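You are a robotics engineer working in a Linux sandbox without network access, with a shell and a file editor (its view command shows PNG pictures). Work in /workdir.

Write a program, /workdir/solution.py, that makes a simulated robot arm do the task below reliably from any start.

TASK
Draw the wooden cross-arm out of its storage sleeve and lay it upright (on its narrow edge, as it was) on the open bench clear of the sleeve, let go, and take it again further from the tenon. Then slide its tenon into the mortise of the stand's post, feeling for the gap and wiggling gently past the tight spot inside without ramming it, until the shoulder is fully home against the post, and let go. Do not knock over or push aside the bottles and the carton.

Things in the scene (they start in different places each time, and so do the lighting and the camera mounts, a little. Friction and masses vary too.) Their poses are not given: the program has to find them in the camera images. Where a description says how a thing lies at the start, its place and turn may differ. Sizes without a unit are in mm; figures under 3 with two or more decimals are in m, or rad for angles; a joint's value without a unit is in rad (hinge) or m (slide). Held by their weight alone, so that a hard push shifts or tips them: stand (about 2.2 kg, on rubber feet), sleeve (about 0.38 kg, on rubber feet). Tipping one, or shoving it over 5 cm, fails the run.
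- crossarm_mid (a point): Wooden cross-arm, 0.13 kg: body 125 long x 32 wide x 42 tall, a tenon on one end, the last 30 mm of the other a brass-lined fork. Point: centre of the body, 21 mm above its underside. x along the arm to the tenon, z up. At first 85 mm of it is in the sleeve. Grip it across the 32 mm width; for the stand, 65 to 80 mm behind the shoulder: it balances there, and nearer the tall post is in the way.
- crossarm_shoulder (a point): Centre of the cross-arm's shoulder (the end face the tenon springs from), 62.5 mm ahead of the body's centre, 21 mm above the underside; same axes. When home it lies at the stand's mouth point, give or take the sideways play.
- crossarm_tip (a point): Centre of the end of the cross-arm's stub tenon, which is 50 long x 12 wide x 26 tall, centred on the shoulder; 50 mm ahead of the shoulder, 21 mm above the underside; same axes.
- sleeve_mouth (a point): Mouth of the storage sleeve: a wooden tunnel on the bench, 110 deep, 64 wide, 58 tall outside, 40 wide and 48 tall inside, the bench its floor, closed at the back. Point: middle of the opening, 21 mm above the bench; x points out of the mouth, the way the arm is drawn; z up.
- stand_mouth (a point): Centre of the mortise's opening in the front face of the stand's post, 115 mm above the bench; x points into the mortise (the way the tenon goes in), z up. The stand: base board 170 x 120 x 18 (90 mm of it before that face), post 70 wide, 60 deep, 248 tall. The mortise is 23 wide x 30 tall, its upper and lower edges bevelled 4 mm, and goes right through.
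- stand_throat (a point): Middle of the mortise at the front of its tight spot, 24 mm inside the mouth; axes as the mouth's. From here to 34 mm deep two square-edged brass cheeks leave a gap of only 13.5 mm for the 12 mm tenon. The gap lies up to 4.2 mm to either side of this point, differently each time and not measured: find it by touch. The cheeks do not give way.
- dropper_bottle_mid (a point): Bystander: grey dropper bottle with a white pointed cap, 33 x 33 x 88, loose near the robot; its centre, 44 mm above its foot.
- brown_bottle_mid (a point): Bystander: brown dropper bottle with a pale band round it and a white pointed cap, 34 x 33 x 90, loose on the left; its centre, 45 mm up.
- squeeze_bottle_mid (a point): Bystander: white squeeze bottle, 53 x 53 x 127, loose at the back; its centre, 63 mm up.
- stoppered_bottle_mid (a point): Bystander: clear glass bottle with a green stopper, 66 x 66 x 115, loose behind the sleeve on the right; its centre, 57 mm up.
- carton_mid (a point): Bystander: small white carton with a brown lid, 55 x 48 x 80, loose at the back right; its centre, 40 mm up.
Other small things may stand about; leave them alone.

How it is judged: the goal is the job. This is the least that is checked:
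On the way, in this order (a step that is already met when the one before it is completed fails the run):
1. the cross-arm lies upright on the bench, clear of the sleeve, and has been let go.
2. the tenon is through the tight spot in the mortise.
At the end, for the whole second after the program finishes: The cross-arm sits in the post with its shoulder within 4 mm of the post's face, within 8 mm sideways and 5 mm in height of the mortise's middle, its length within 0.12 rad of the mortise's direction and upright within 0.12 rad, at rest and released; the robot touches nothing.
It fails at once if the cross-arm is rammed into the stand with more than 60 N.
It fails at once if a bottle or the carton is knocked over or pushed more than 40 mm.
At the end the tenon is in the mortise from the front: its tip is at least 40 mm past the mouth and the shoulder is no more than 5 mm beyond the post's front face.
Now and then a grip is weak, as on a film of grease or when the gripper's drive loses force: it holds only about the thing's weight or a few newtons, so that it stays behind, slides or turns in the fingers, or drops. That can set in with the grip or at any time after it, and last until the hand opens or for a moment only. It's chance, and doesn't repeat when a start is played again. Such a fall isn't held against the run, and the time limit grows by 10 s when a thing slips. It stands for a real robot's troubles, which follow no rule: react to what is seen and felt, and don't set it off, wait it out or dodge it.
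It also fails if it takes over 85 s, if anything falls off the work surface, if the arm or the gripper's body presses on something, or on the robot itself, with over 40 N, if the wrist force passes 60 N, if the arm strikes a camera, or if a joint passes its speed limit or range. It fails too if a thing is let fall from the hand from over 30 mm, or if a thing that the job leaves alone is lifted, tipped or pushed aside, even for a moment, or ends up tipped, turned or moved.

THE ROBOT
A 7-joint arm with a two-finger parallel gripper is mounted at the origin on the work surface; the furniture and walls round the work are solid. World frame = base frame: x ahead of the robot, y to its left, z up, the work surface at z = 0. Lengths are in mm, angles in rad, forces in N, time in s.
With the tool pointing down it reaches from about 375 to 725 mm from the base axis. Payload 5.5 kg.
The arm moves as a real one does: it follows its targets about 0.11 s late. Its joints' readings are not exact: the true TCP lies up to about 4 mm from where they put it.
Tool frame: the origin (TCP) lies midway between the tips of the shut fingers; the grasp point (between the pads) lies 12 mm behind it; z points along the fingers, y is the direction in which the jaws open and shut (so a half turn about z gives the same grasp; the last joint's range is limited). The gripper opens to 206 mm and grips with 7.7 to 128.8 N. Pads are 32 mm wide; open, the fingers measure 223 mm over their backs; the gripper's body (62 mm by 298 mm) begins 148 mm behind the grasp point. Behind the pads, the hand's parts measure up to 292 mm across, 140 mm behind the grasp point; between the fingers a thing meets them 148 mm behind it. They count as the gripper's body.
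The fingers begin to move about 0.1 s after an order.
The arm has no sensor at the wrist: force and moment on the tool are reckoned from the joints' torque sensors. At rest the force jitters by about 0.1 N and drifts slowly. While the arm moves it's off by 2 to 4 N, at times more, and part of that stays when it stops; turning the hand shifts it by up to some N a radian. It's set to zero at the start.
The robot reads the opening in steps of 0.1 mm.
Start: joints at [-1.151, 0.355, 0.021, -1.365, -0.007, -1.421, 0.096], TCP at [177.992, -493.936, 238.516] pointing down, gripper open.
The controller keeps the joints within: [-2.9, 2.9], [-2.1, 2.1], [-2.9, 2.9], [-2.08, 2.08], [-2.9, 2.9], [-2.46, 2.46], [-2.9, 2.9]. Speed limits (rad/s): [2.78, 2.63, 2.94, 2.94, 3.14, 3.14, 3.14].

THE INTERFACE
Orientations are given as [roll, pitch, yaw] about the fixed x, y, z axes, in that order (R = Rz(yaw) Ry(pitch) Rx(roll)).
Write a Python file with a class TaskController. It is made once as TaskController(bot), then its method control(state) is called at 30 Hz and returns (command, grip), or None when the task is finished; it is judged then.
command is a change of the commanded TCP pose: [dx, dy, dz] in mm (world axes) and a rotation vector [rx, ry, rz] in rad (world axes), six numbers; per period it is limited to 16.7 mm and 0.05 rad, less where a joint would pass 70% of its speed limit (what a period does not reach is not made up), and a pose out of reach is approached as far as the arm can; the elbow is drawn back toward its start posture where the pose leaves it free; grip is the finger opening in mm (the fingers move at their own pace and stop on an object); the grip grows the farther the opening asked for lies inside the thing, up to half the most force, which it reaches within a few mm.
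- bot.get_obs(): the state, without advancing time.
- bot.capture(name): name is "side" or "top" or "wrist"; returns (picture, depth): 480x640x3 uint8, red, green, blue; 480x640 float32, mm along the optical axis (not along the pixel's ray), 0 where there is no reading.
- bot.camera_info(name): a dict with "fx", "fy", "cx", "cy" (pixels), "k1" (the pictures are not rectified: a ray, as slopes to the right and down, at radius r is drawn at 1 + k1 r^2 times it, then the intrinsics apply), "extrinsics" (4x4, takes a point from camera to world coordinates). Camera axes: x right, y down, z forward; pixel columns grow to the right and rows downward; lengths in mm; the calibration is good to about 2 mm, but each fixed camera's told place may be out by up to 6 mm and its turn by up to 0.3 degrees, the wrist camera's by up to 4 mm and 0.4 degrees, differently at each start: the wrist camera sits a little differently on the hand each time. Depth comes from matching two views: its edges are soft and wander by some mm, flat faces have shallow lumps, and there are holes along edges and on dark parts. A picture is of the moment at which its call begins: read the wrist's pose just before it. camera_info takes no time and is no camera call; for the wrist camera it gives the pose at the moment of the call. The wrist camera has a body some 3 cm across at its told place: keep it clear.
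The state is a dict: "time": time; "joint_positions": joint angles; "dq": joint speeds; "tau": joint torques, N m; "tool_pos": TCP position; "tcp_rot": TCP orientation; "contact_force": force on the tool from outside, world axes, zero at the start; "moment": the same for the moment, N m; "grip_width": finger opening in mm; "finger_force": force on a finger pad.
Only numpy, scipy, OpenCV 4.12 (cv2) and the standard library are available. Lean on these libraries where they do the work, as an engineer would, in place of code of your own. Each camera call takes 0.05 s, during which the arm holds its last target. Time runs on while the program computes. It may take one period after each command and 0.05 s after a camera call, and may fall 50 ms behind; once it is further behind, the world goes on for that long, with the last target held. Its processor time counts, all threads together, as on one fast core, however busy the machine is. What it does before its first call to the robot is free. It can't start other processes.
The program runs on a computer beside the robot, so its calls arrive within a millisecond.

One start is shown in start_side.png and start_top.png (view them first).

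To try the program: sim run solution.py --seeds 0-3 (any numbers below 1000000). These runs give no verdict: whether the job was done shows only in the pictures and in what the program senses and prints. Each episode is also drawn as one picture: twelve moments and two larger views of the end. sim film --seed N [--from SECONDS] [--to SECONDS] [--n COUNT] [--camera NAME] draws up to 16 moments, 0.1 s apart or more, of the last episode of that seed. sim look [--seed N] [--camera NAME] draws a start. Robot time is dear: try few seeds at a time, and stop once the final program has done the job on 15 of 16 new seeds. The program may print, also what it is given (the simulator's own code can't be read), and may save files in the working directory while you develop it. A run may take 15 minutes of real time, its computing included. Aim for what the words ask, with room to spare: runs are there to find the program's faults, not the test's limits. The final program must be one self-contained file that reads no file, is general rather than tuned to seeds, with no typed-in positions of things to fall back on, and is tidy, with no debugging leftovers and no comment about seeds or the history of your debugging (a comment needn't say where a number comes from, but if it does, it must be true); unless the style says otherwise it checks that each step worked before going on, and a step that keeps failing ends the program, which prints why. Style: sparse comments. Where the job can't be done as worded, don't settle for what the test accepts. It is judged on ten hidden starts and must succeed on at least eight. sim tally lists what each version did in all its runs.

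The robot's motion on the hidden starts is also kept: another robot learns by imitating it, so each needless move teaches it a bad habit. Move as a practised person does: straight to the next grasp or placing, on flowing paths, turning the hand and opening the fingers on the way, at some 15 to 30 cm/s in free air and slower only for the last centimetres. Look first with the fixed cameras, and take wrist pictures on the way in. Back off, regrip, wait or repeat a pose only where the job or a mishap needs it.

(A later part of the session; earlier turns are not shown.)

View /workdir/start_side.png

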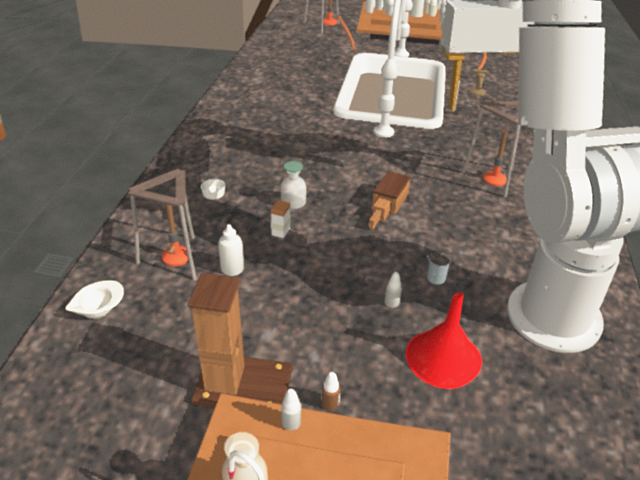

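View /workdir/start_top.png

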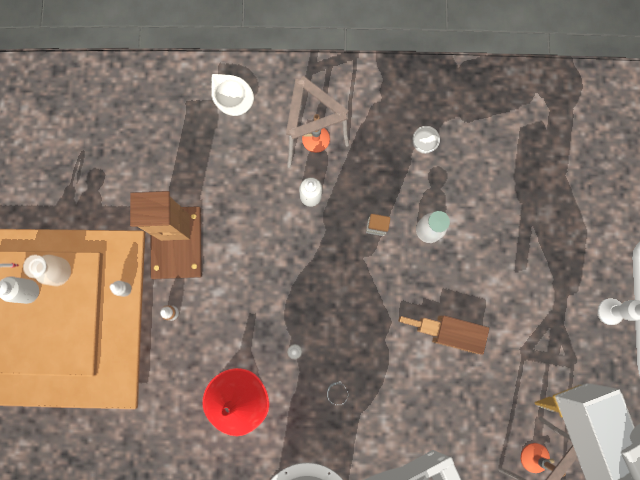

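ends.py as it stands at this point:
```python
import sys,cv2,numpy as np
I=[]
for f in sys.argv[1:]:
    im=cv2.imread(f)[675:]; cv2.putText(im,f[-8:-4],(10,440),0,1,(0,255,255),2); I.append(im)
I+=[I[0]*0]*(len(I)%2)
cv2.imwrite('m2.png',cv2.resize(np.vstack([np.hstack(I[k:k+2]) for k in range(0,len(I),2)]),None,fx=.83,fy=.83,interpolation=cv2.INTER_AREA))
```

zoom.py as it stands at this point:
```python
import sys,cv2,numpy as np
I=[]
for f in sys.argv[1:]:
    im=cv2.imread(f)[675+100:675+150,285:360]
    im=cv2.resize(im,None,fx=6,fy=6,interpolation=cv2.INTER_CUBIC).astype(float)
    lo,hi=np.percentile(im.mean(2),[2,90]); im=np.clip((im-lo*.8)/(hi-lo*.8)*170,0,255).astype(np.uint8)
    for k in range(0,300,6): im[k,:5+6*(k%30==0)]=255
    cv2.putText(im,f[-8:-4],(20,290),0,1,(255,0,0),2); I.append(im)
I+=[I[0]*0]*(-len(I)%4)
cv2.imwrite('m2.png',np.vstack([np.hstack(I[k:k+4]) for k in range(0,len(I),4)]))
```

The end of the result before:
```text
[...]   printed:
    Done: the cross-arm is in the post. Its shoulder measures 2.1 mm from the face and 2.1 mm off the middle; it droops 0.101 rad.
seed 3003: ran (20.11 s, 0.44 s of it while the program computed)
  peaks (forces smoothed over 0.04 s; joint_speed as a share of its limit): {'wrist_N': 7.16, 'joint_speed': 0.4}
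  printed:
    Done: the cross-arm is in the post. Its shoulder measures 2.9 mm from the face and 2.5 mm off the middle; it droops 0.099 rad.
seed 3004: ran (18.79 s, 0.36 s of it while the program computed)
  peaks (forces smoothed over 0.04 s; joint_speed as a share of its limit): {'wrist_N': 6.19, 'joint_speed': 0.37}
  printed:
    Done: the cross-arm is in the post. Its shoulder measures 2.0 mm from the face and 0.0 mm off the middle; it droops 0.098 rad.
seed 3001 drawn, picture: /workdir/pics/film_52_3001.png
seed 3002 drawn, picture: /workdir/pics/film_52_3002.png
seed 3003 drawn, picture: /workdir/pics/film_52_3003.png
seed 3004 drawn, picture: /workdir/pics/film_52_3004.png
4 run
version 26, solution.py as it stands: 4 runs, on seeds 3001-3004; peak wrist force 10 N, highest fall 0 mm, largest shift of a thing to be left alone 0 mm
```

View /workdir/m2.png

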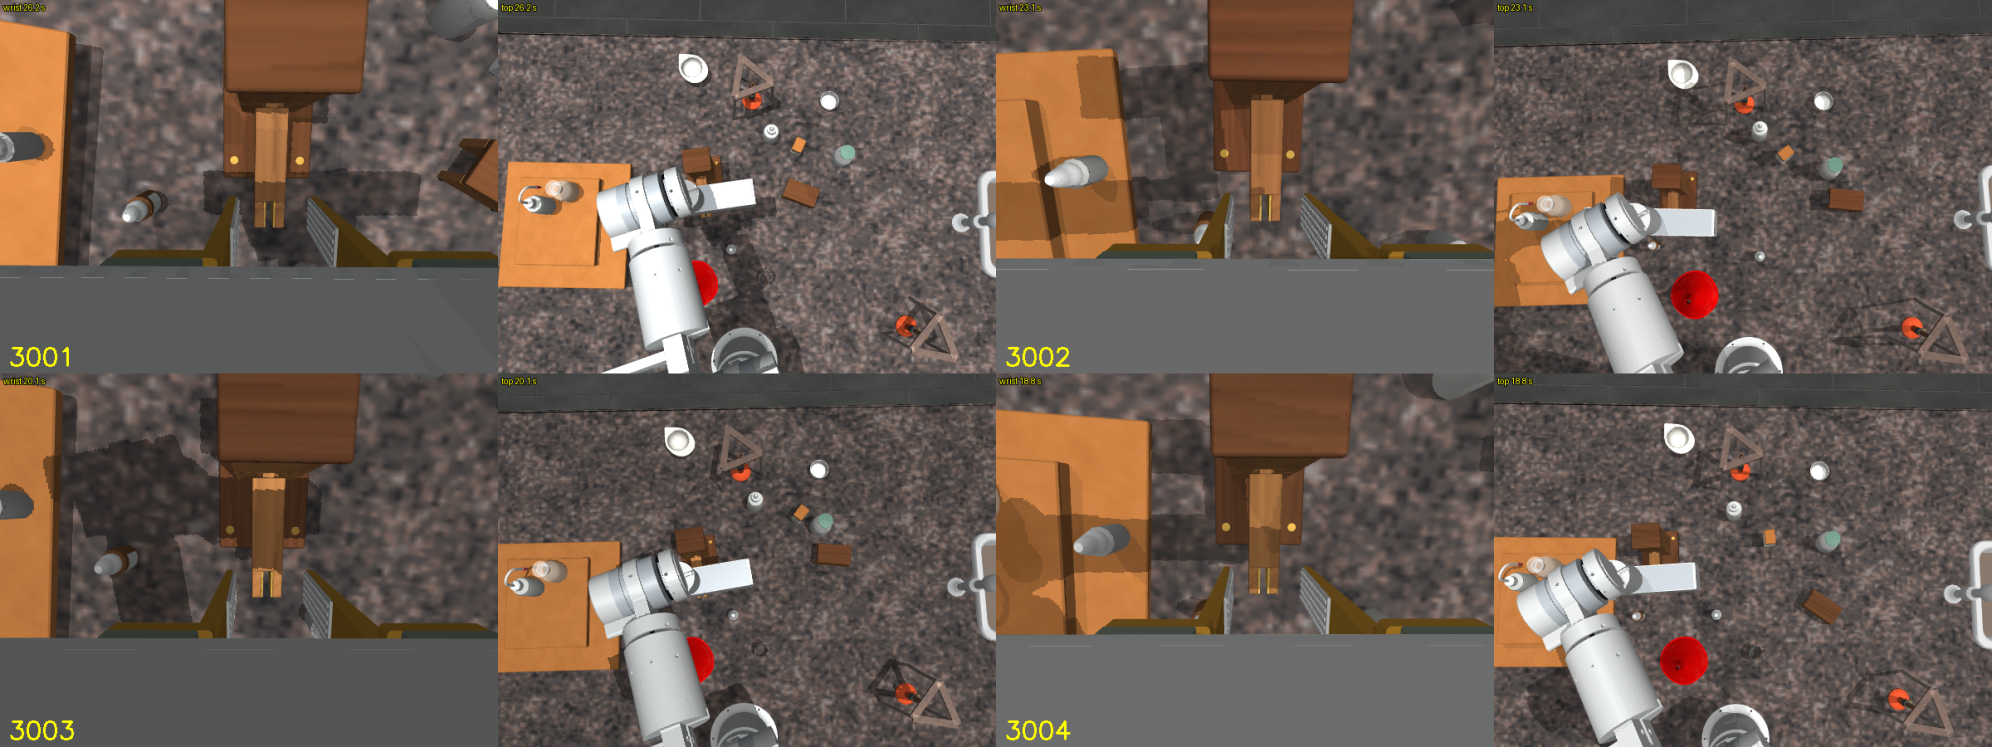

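```bash
cd /workdir && sim run solution.py --seeds 3005-3008 | tee v2.txt; sim tally | tail -1; python3 ends.py $(grep -o '/workdir/pics/film\S*' v2.txt)
```

View /workdir/m2.png

```text
seed 3005: ran (19.37 s, 0.07 s of it while the program computed)
  peaks (forces smoothed over 0.04 s; joint_speed as a share of its limit): {'wrist_N': 6.58, 'joint_speed': 0.36}
  printed:
    Done: the cross-arm is in the post. Its shoulder measures 2.3 mm from the face and 3.3 mm off the middle; it droops 0.095 rad.
seed 3006: ran (19.97 s, 0.3 s of it while the program computed)
  peaks (forces smoothed over 0.04 s; joint_speed as a share of its limit): {'wrist_N': 7.99, 'joint_speed': 0.48}
  printed:
    Done: the cross-arm is in the post. Its shoulder measures 2.6 mm from the face and 0.5 mm off the middle; it droops 0.099 rad.
seed 3007: ran (22.42 s, 0.07 s of it while the program computed)
  peaks (forces smoothed over 0.04 s; joint_speed as a share of its limit): {'wrist_N': 9.41, 'joint_speed': 0.51}
  printed:
    Done: the cross-arm is in the post. Its shoulder measures 1.2 mm from the face and 2.8 mm off the middle; it droops 0.097 rad.
seed 3008: ran (18.51 s, 0.21 s of it while the program computed)
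  peaks (forces smoothed over 0.04 s; joint_speed as a share of its limit): {'wrist_N': 6.76, 'joint_speed': 0.35}
  printed:
    Done: the cross-arm is in the post. Its shoulder measures 1.9 mm from the face and 0.2 mm off the middle; it droops 0.099 rad.
seed 3005 drawn, picture: /workdir/pics/film_56_3005.png
seed 3006 drawn, picture: /workdir/pics/film_56_3006.png
seed 3007 drawn, picture: /workdir/pics/film_56_3007.png
seed 3008 drawn, picture: /workdir/pics/film_56_3008.png
4 run
version 26, solution.py as it stands: 8 runs, on seeds 3001-3008; peak wrist force 10 N, highest fall 0 mm, largest shift of a thing to be left alone 0 mm
```

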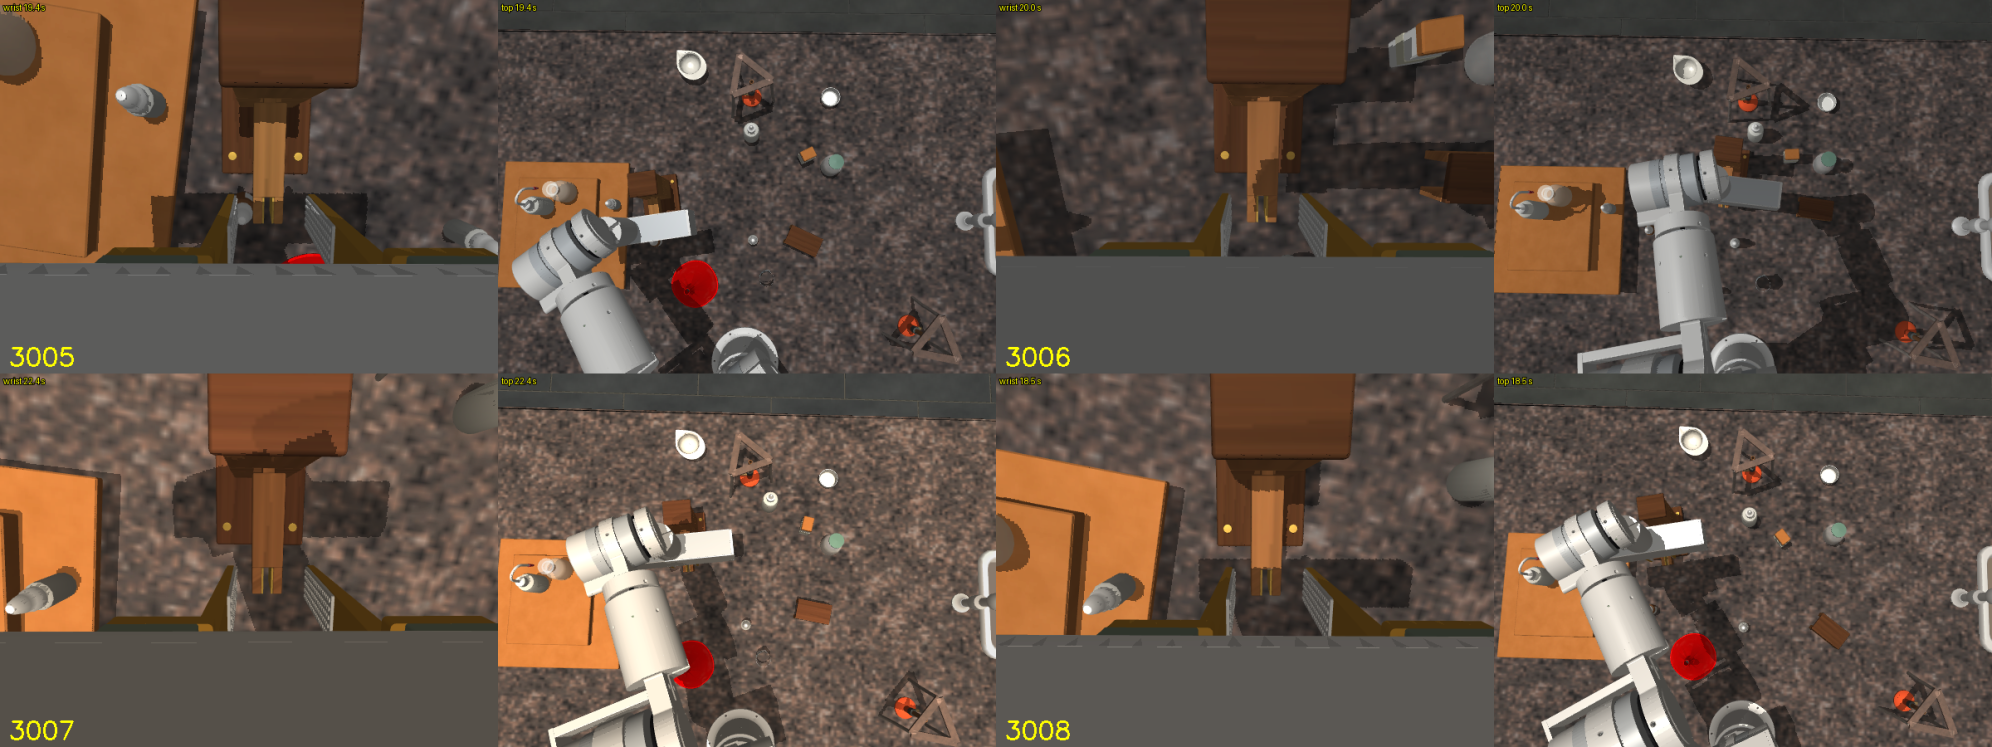

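```bash
cd /workdir && sim run solution.py --seeds 3009-3012 | tee v3.txt; sim tally | tail -1; python3 ends.py $(grep -o '/workdir/pics/film\S*' v3.txt)
```

View /workdir/m2.png

```text
seed 3009: ran (19.68 s, 0.12 s of it while the program computed)
  peaks (forces smoothed over 0.04 s; joint_speed as a share of its limit): {'wrist_N': 7.11, 'joint_speed': 0.38}
  printed:
    Done: the cross-arm is in the post. Its shoulder measures 2.4 mm from the face and 3.6 mm off the middle; it droops 0.096 rad.
seed 3010: ran (19.33 s)
  peaks (forces smoothed over 0.04 s; joint_speed as a share of its limit): {'wrist_N': 6.7, 'joint_speed': 0.45}
  printed:
    Done: the cross-arm is in the post. Its shoulder measures 2.0 mm from the face and 1.1 mm off the middle; it droops 0.098 rad.
seed 3011: ran (19.7 s, 0.3 s of it while the program computed)
  peaks (forces smoothed over 0.04 s; joint_speed as a share of its limit): {'wrist_N': 6.37, 'joint_speed': 0.48}
  printed:
    Done: the cross-arm is in the post. Its shoulder measures 2.7 mm from the face and 0.6 mm off the middle; it droops 0.097 rad.
seed 3012: ran (19.78 s, 0.42 s of it while the program computed)
  peaks (forces smoothed over 0.04 s; joint_speed as a share of its limit): {'wrist_N': 9.26, 'joint_speed': 0.45}
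  printed:
    Done: the cross-arm is in the post. Its shoulder measures 1.3 mm from the face and 3.7 mm off the middle; it droops 0.101 rad.
seed 3009 drawn, picture: /workdir/pics/film_60_3009.png
seed 3010 drawn, picture: /workdir/pics/film_60_3010.png
seed 3011 drawn, picture: /workdir/pics/film_60_3011.png
seed 3012 drawn, picture: /workdir/pics/film_60_3012.png
4 run
version 26, solution.py as it stands: 12 runs, on seeds 3001-3012; peak wrist force 10 N, highest fall 0 mm, largest shift of a thing to be left alone 0 mm
```

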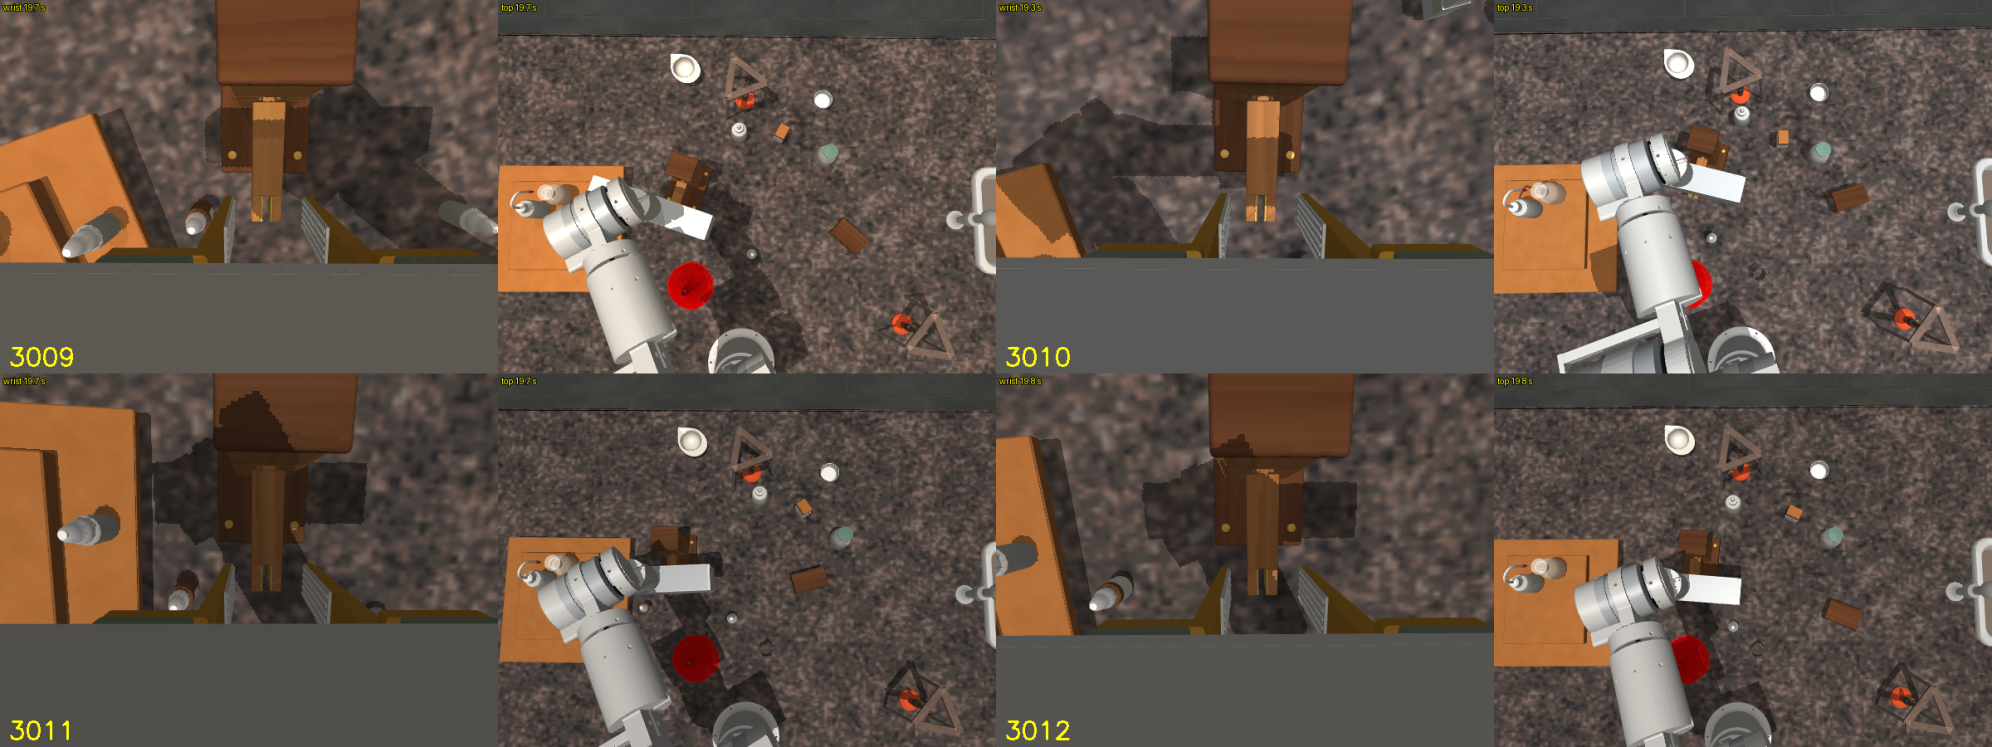

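```bash
cd /workdir && sim run solution.py --seeds 3013-3016 | tee v4.txt; sim tally | tail -1; python3 ends.py $(grep -o '/workdir/pics/film\S*' v4.txt); cp m2.png m3.png; python3 zoom.py $(cat v1.txt v2.txt v3.txt v4.txt | grep -o '/workdir/pics/film\S*')
```

View /workdir/m3.png

View /workdir/m2.png

```text
seed 3013: ran (22.48 s, 0.27 s of it while the program computed)
  peaks (forces smoothed over 0.04 s; joint_speed as a share of its limit): {'wrist_N': 7.87, 'joint_speed': 0.38}
  printed:
    Done: the cross-arm is in the post. Its shoulder measures 2.6 mm from the face and 1.7 mm off the middle; it droops 0.097 rad.
seed 3014: ran (21.58 s)
  peaks (forces smoothed over 0.04 s; joint_speed as a share of its limit): {'wrist_N': 19.62, 'joint_speed': 0.37}
  printed:
    Done: the cross-arm is in the post. Its shoulder measures 2.1 mm from the face and 2.3 mm off the middle; it droops 0.099 rad.
seed 3015: ran (18.92 s, 0.12 s of it while the program computed)
  peaks (forces smoothed over 0.04 s; joint_speed as a share of its limit): {'wrist_N': 9.47, 'joint_speed': 0.46}
  printed:
    Done: the cross-arm is in the post. Its shoulder measures 2.5 mm from the face and 0.1 mm off the middle; it droops 0.100 rad.
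seed 3016: ran (23.68 s, 0.23 s of it while the program computed)
  peaks (forces smoothed over 0.04 s; joint_speed as a share of its limit): {'wrist_N': 10.68, 'joint_speed': 0.49}
  printed:
    Done: the cross-arm is in the post. Its shoulder measures 1.9 mm from the face and 5.2 mm off the middle; it droops 0.094 rad.
seed 3013 drawn, picture: /workdir/pics/film_64_3013.png
seed 3014 drawn, picture: /workdir/pics/film_64_3014.png
seed 3015 drawn, picture: /workdir/pics/film_64_3015.png
seed 3016 drawn, picture: /workdir/pics/film_64_3016.png
4 run
version 26, solution.py as it stands: 16 runs, on seeds 3001-3016; peak wrist force 20 N, highest fall 0 mm, largest shift of a thing to be left alone 0 mm
```

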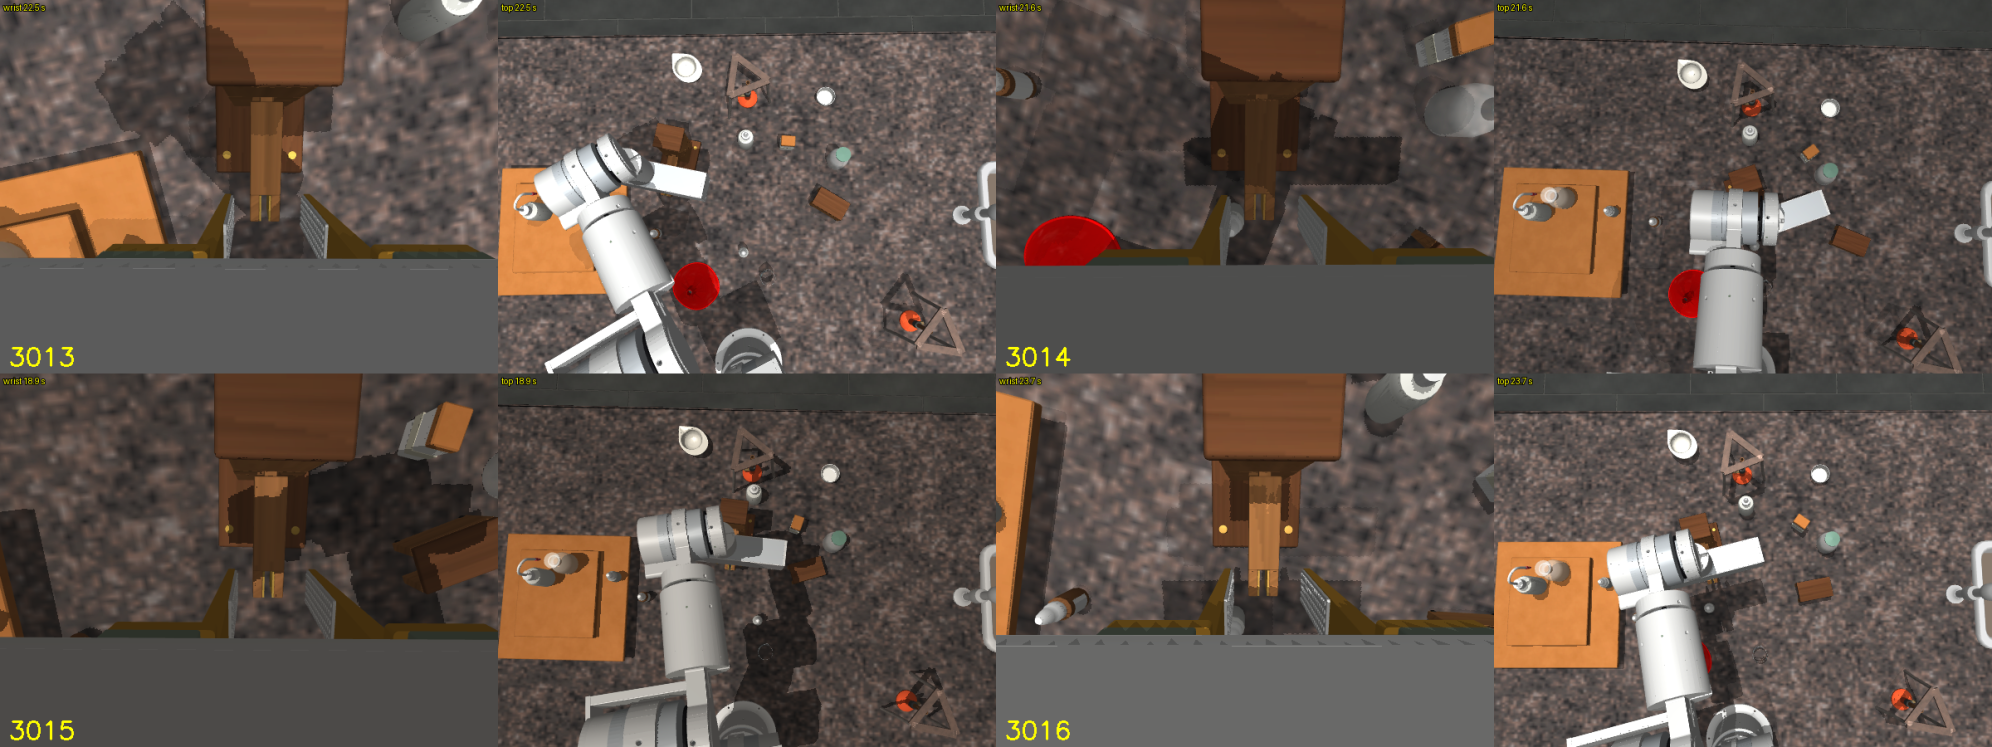

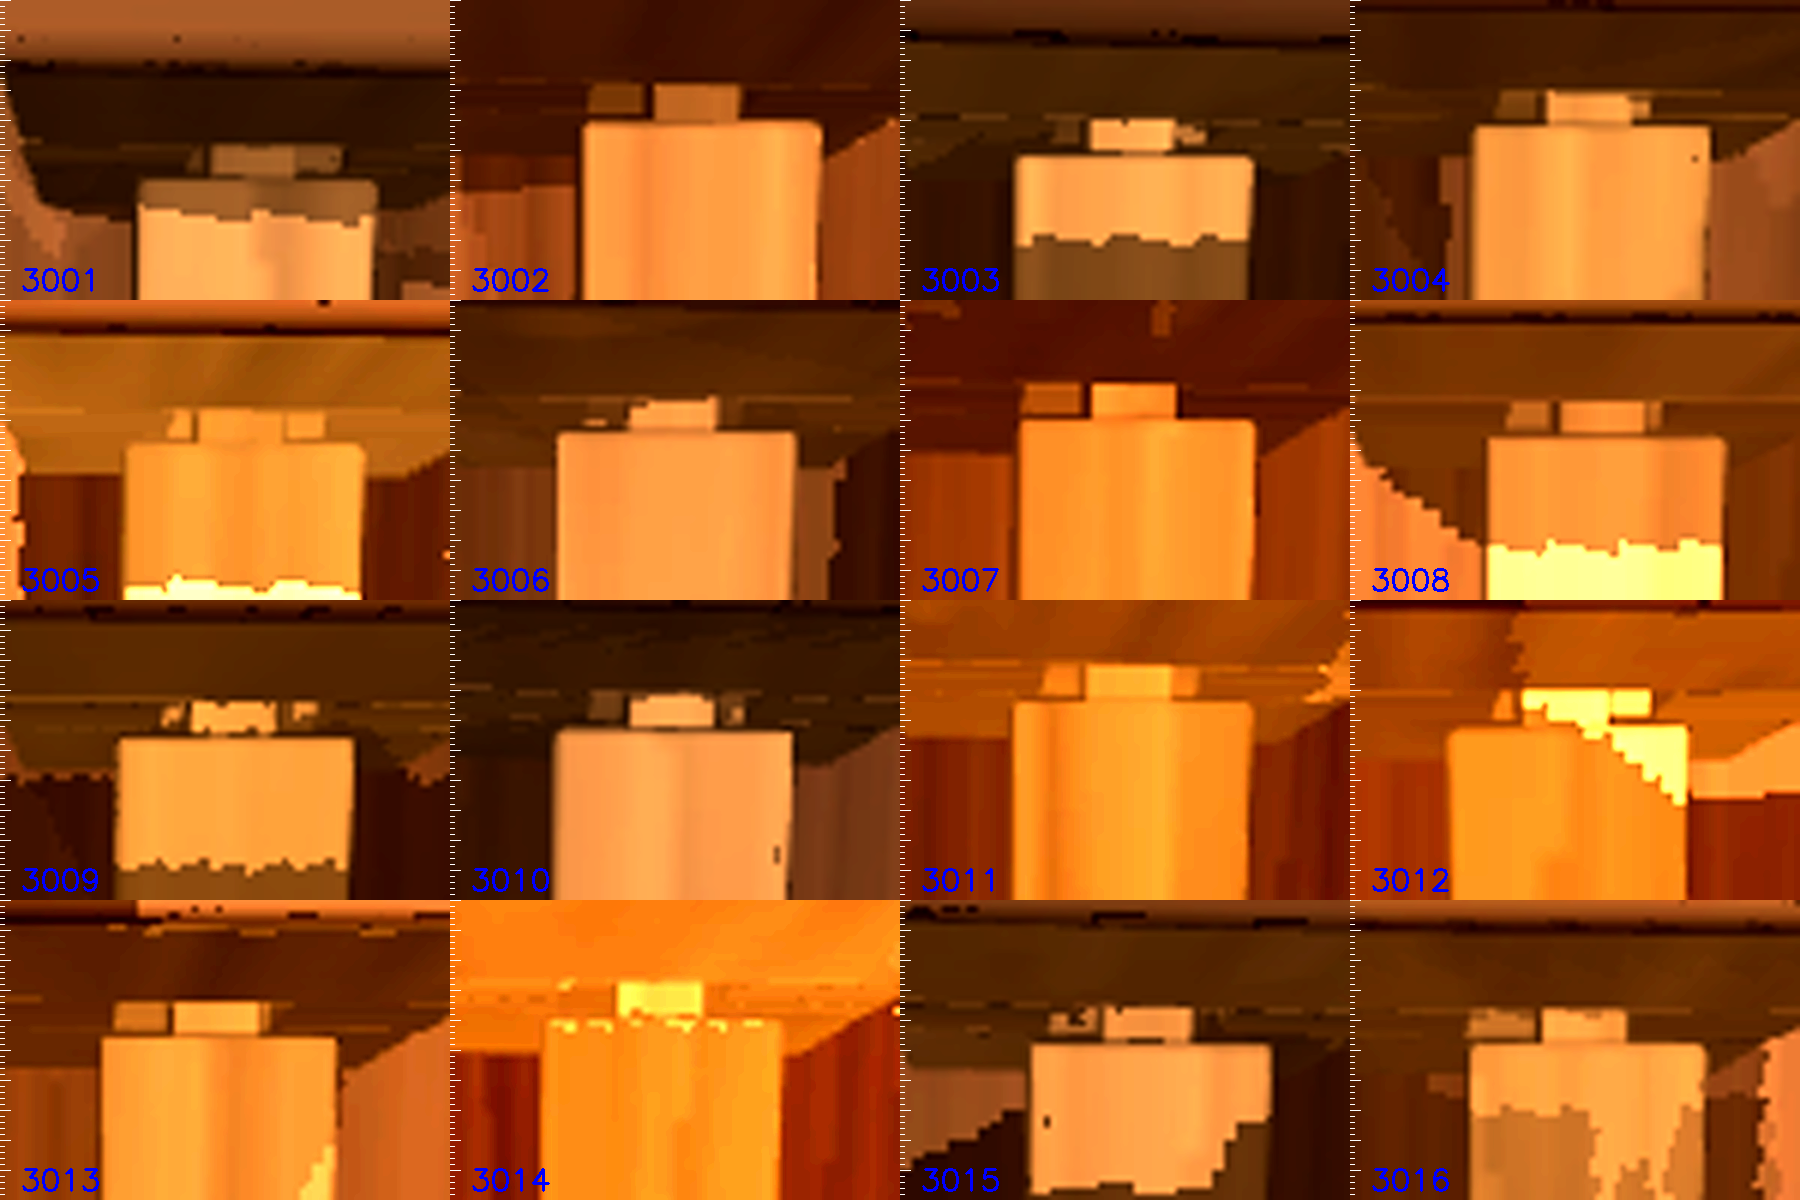

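```bash
cd /workdir && sim film --seed 3014 --from 3 --to 11 --n 16 --camera wrist; grep -n -i "seed\|debug\|print(\|open(" solution.py; grep -c "" solution.py
```

```text
picture: /workdir/pics/part_6_3014.png
516:            print(f"Stopped: {reason}.")
538:                print(f"Recovering: {trouble}.")
912:        print(f"Done: the cross-arm is in the post. Its shoulder measures {-gap:.1f} mm from the face "
925:                print(f"Recovering: {mishap}.")
987
```

View /workdir/pics/part_6_3014.png

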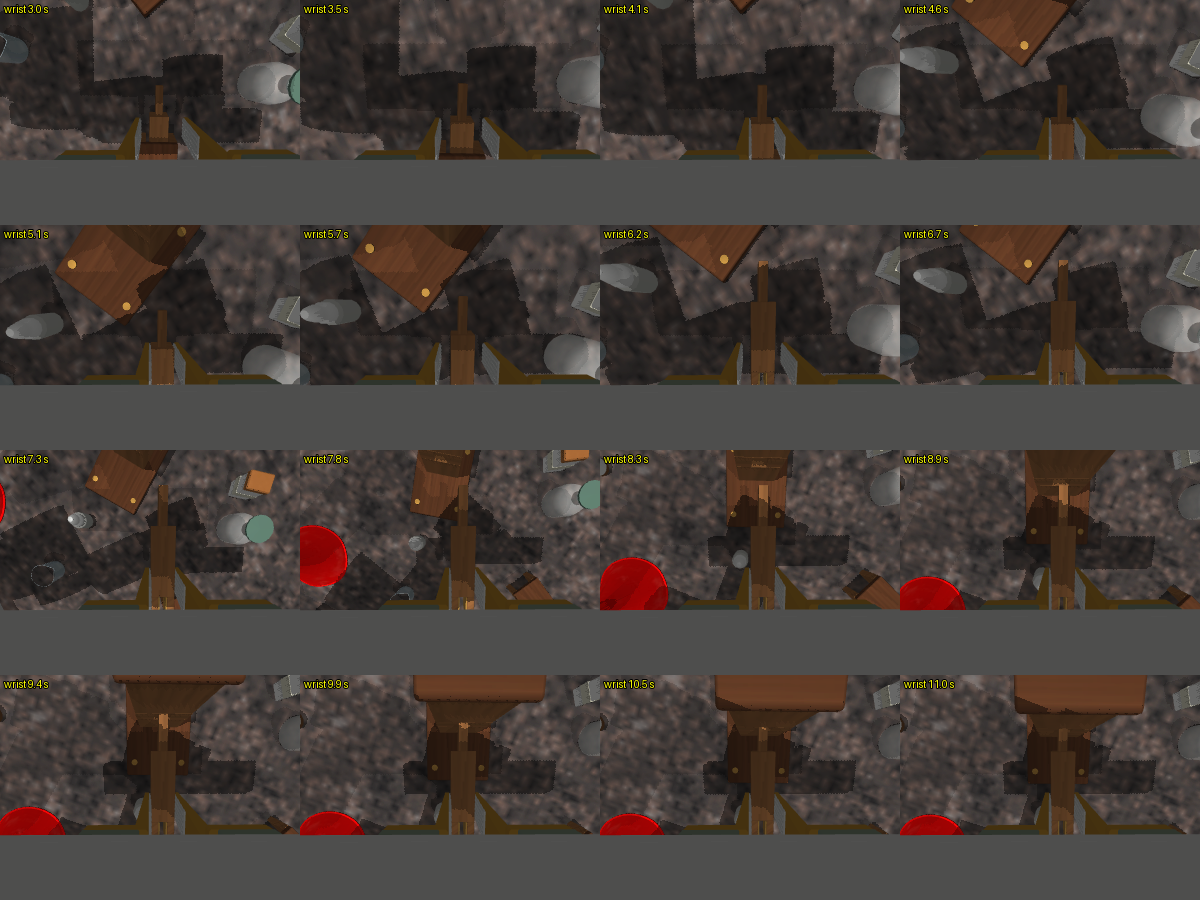

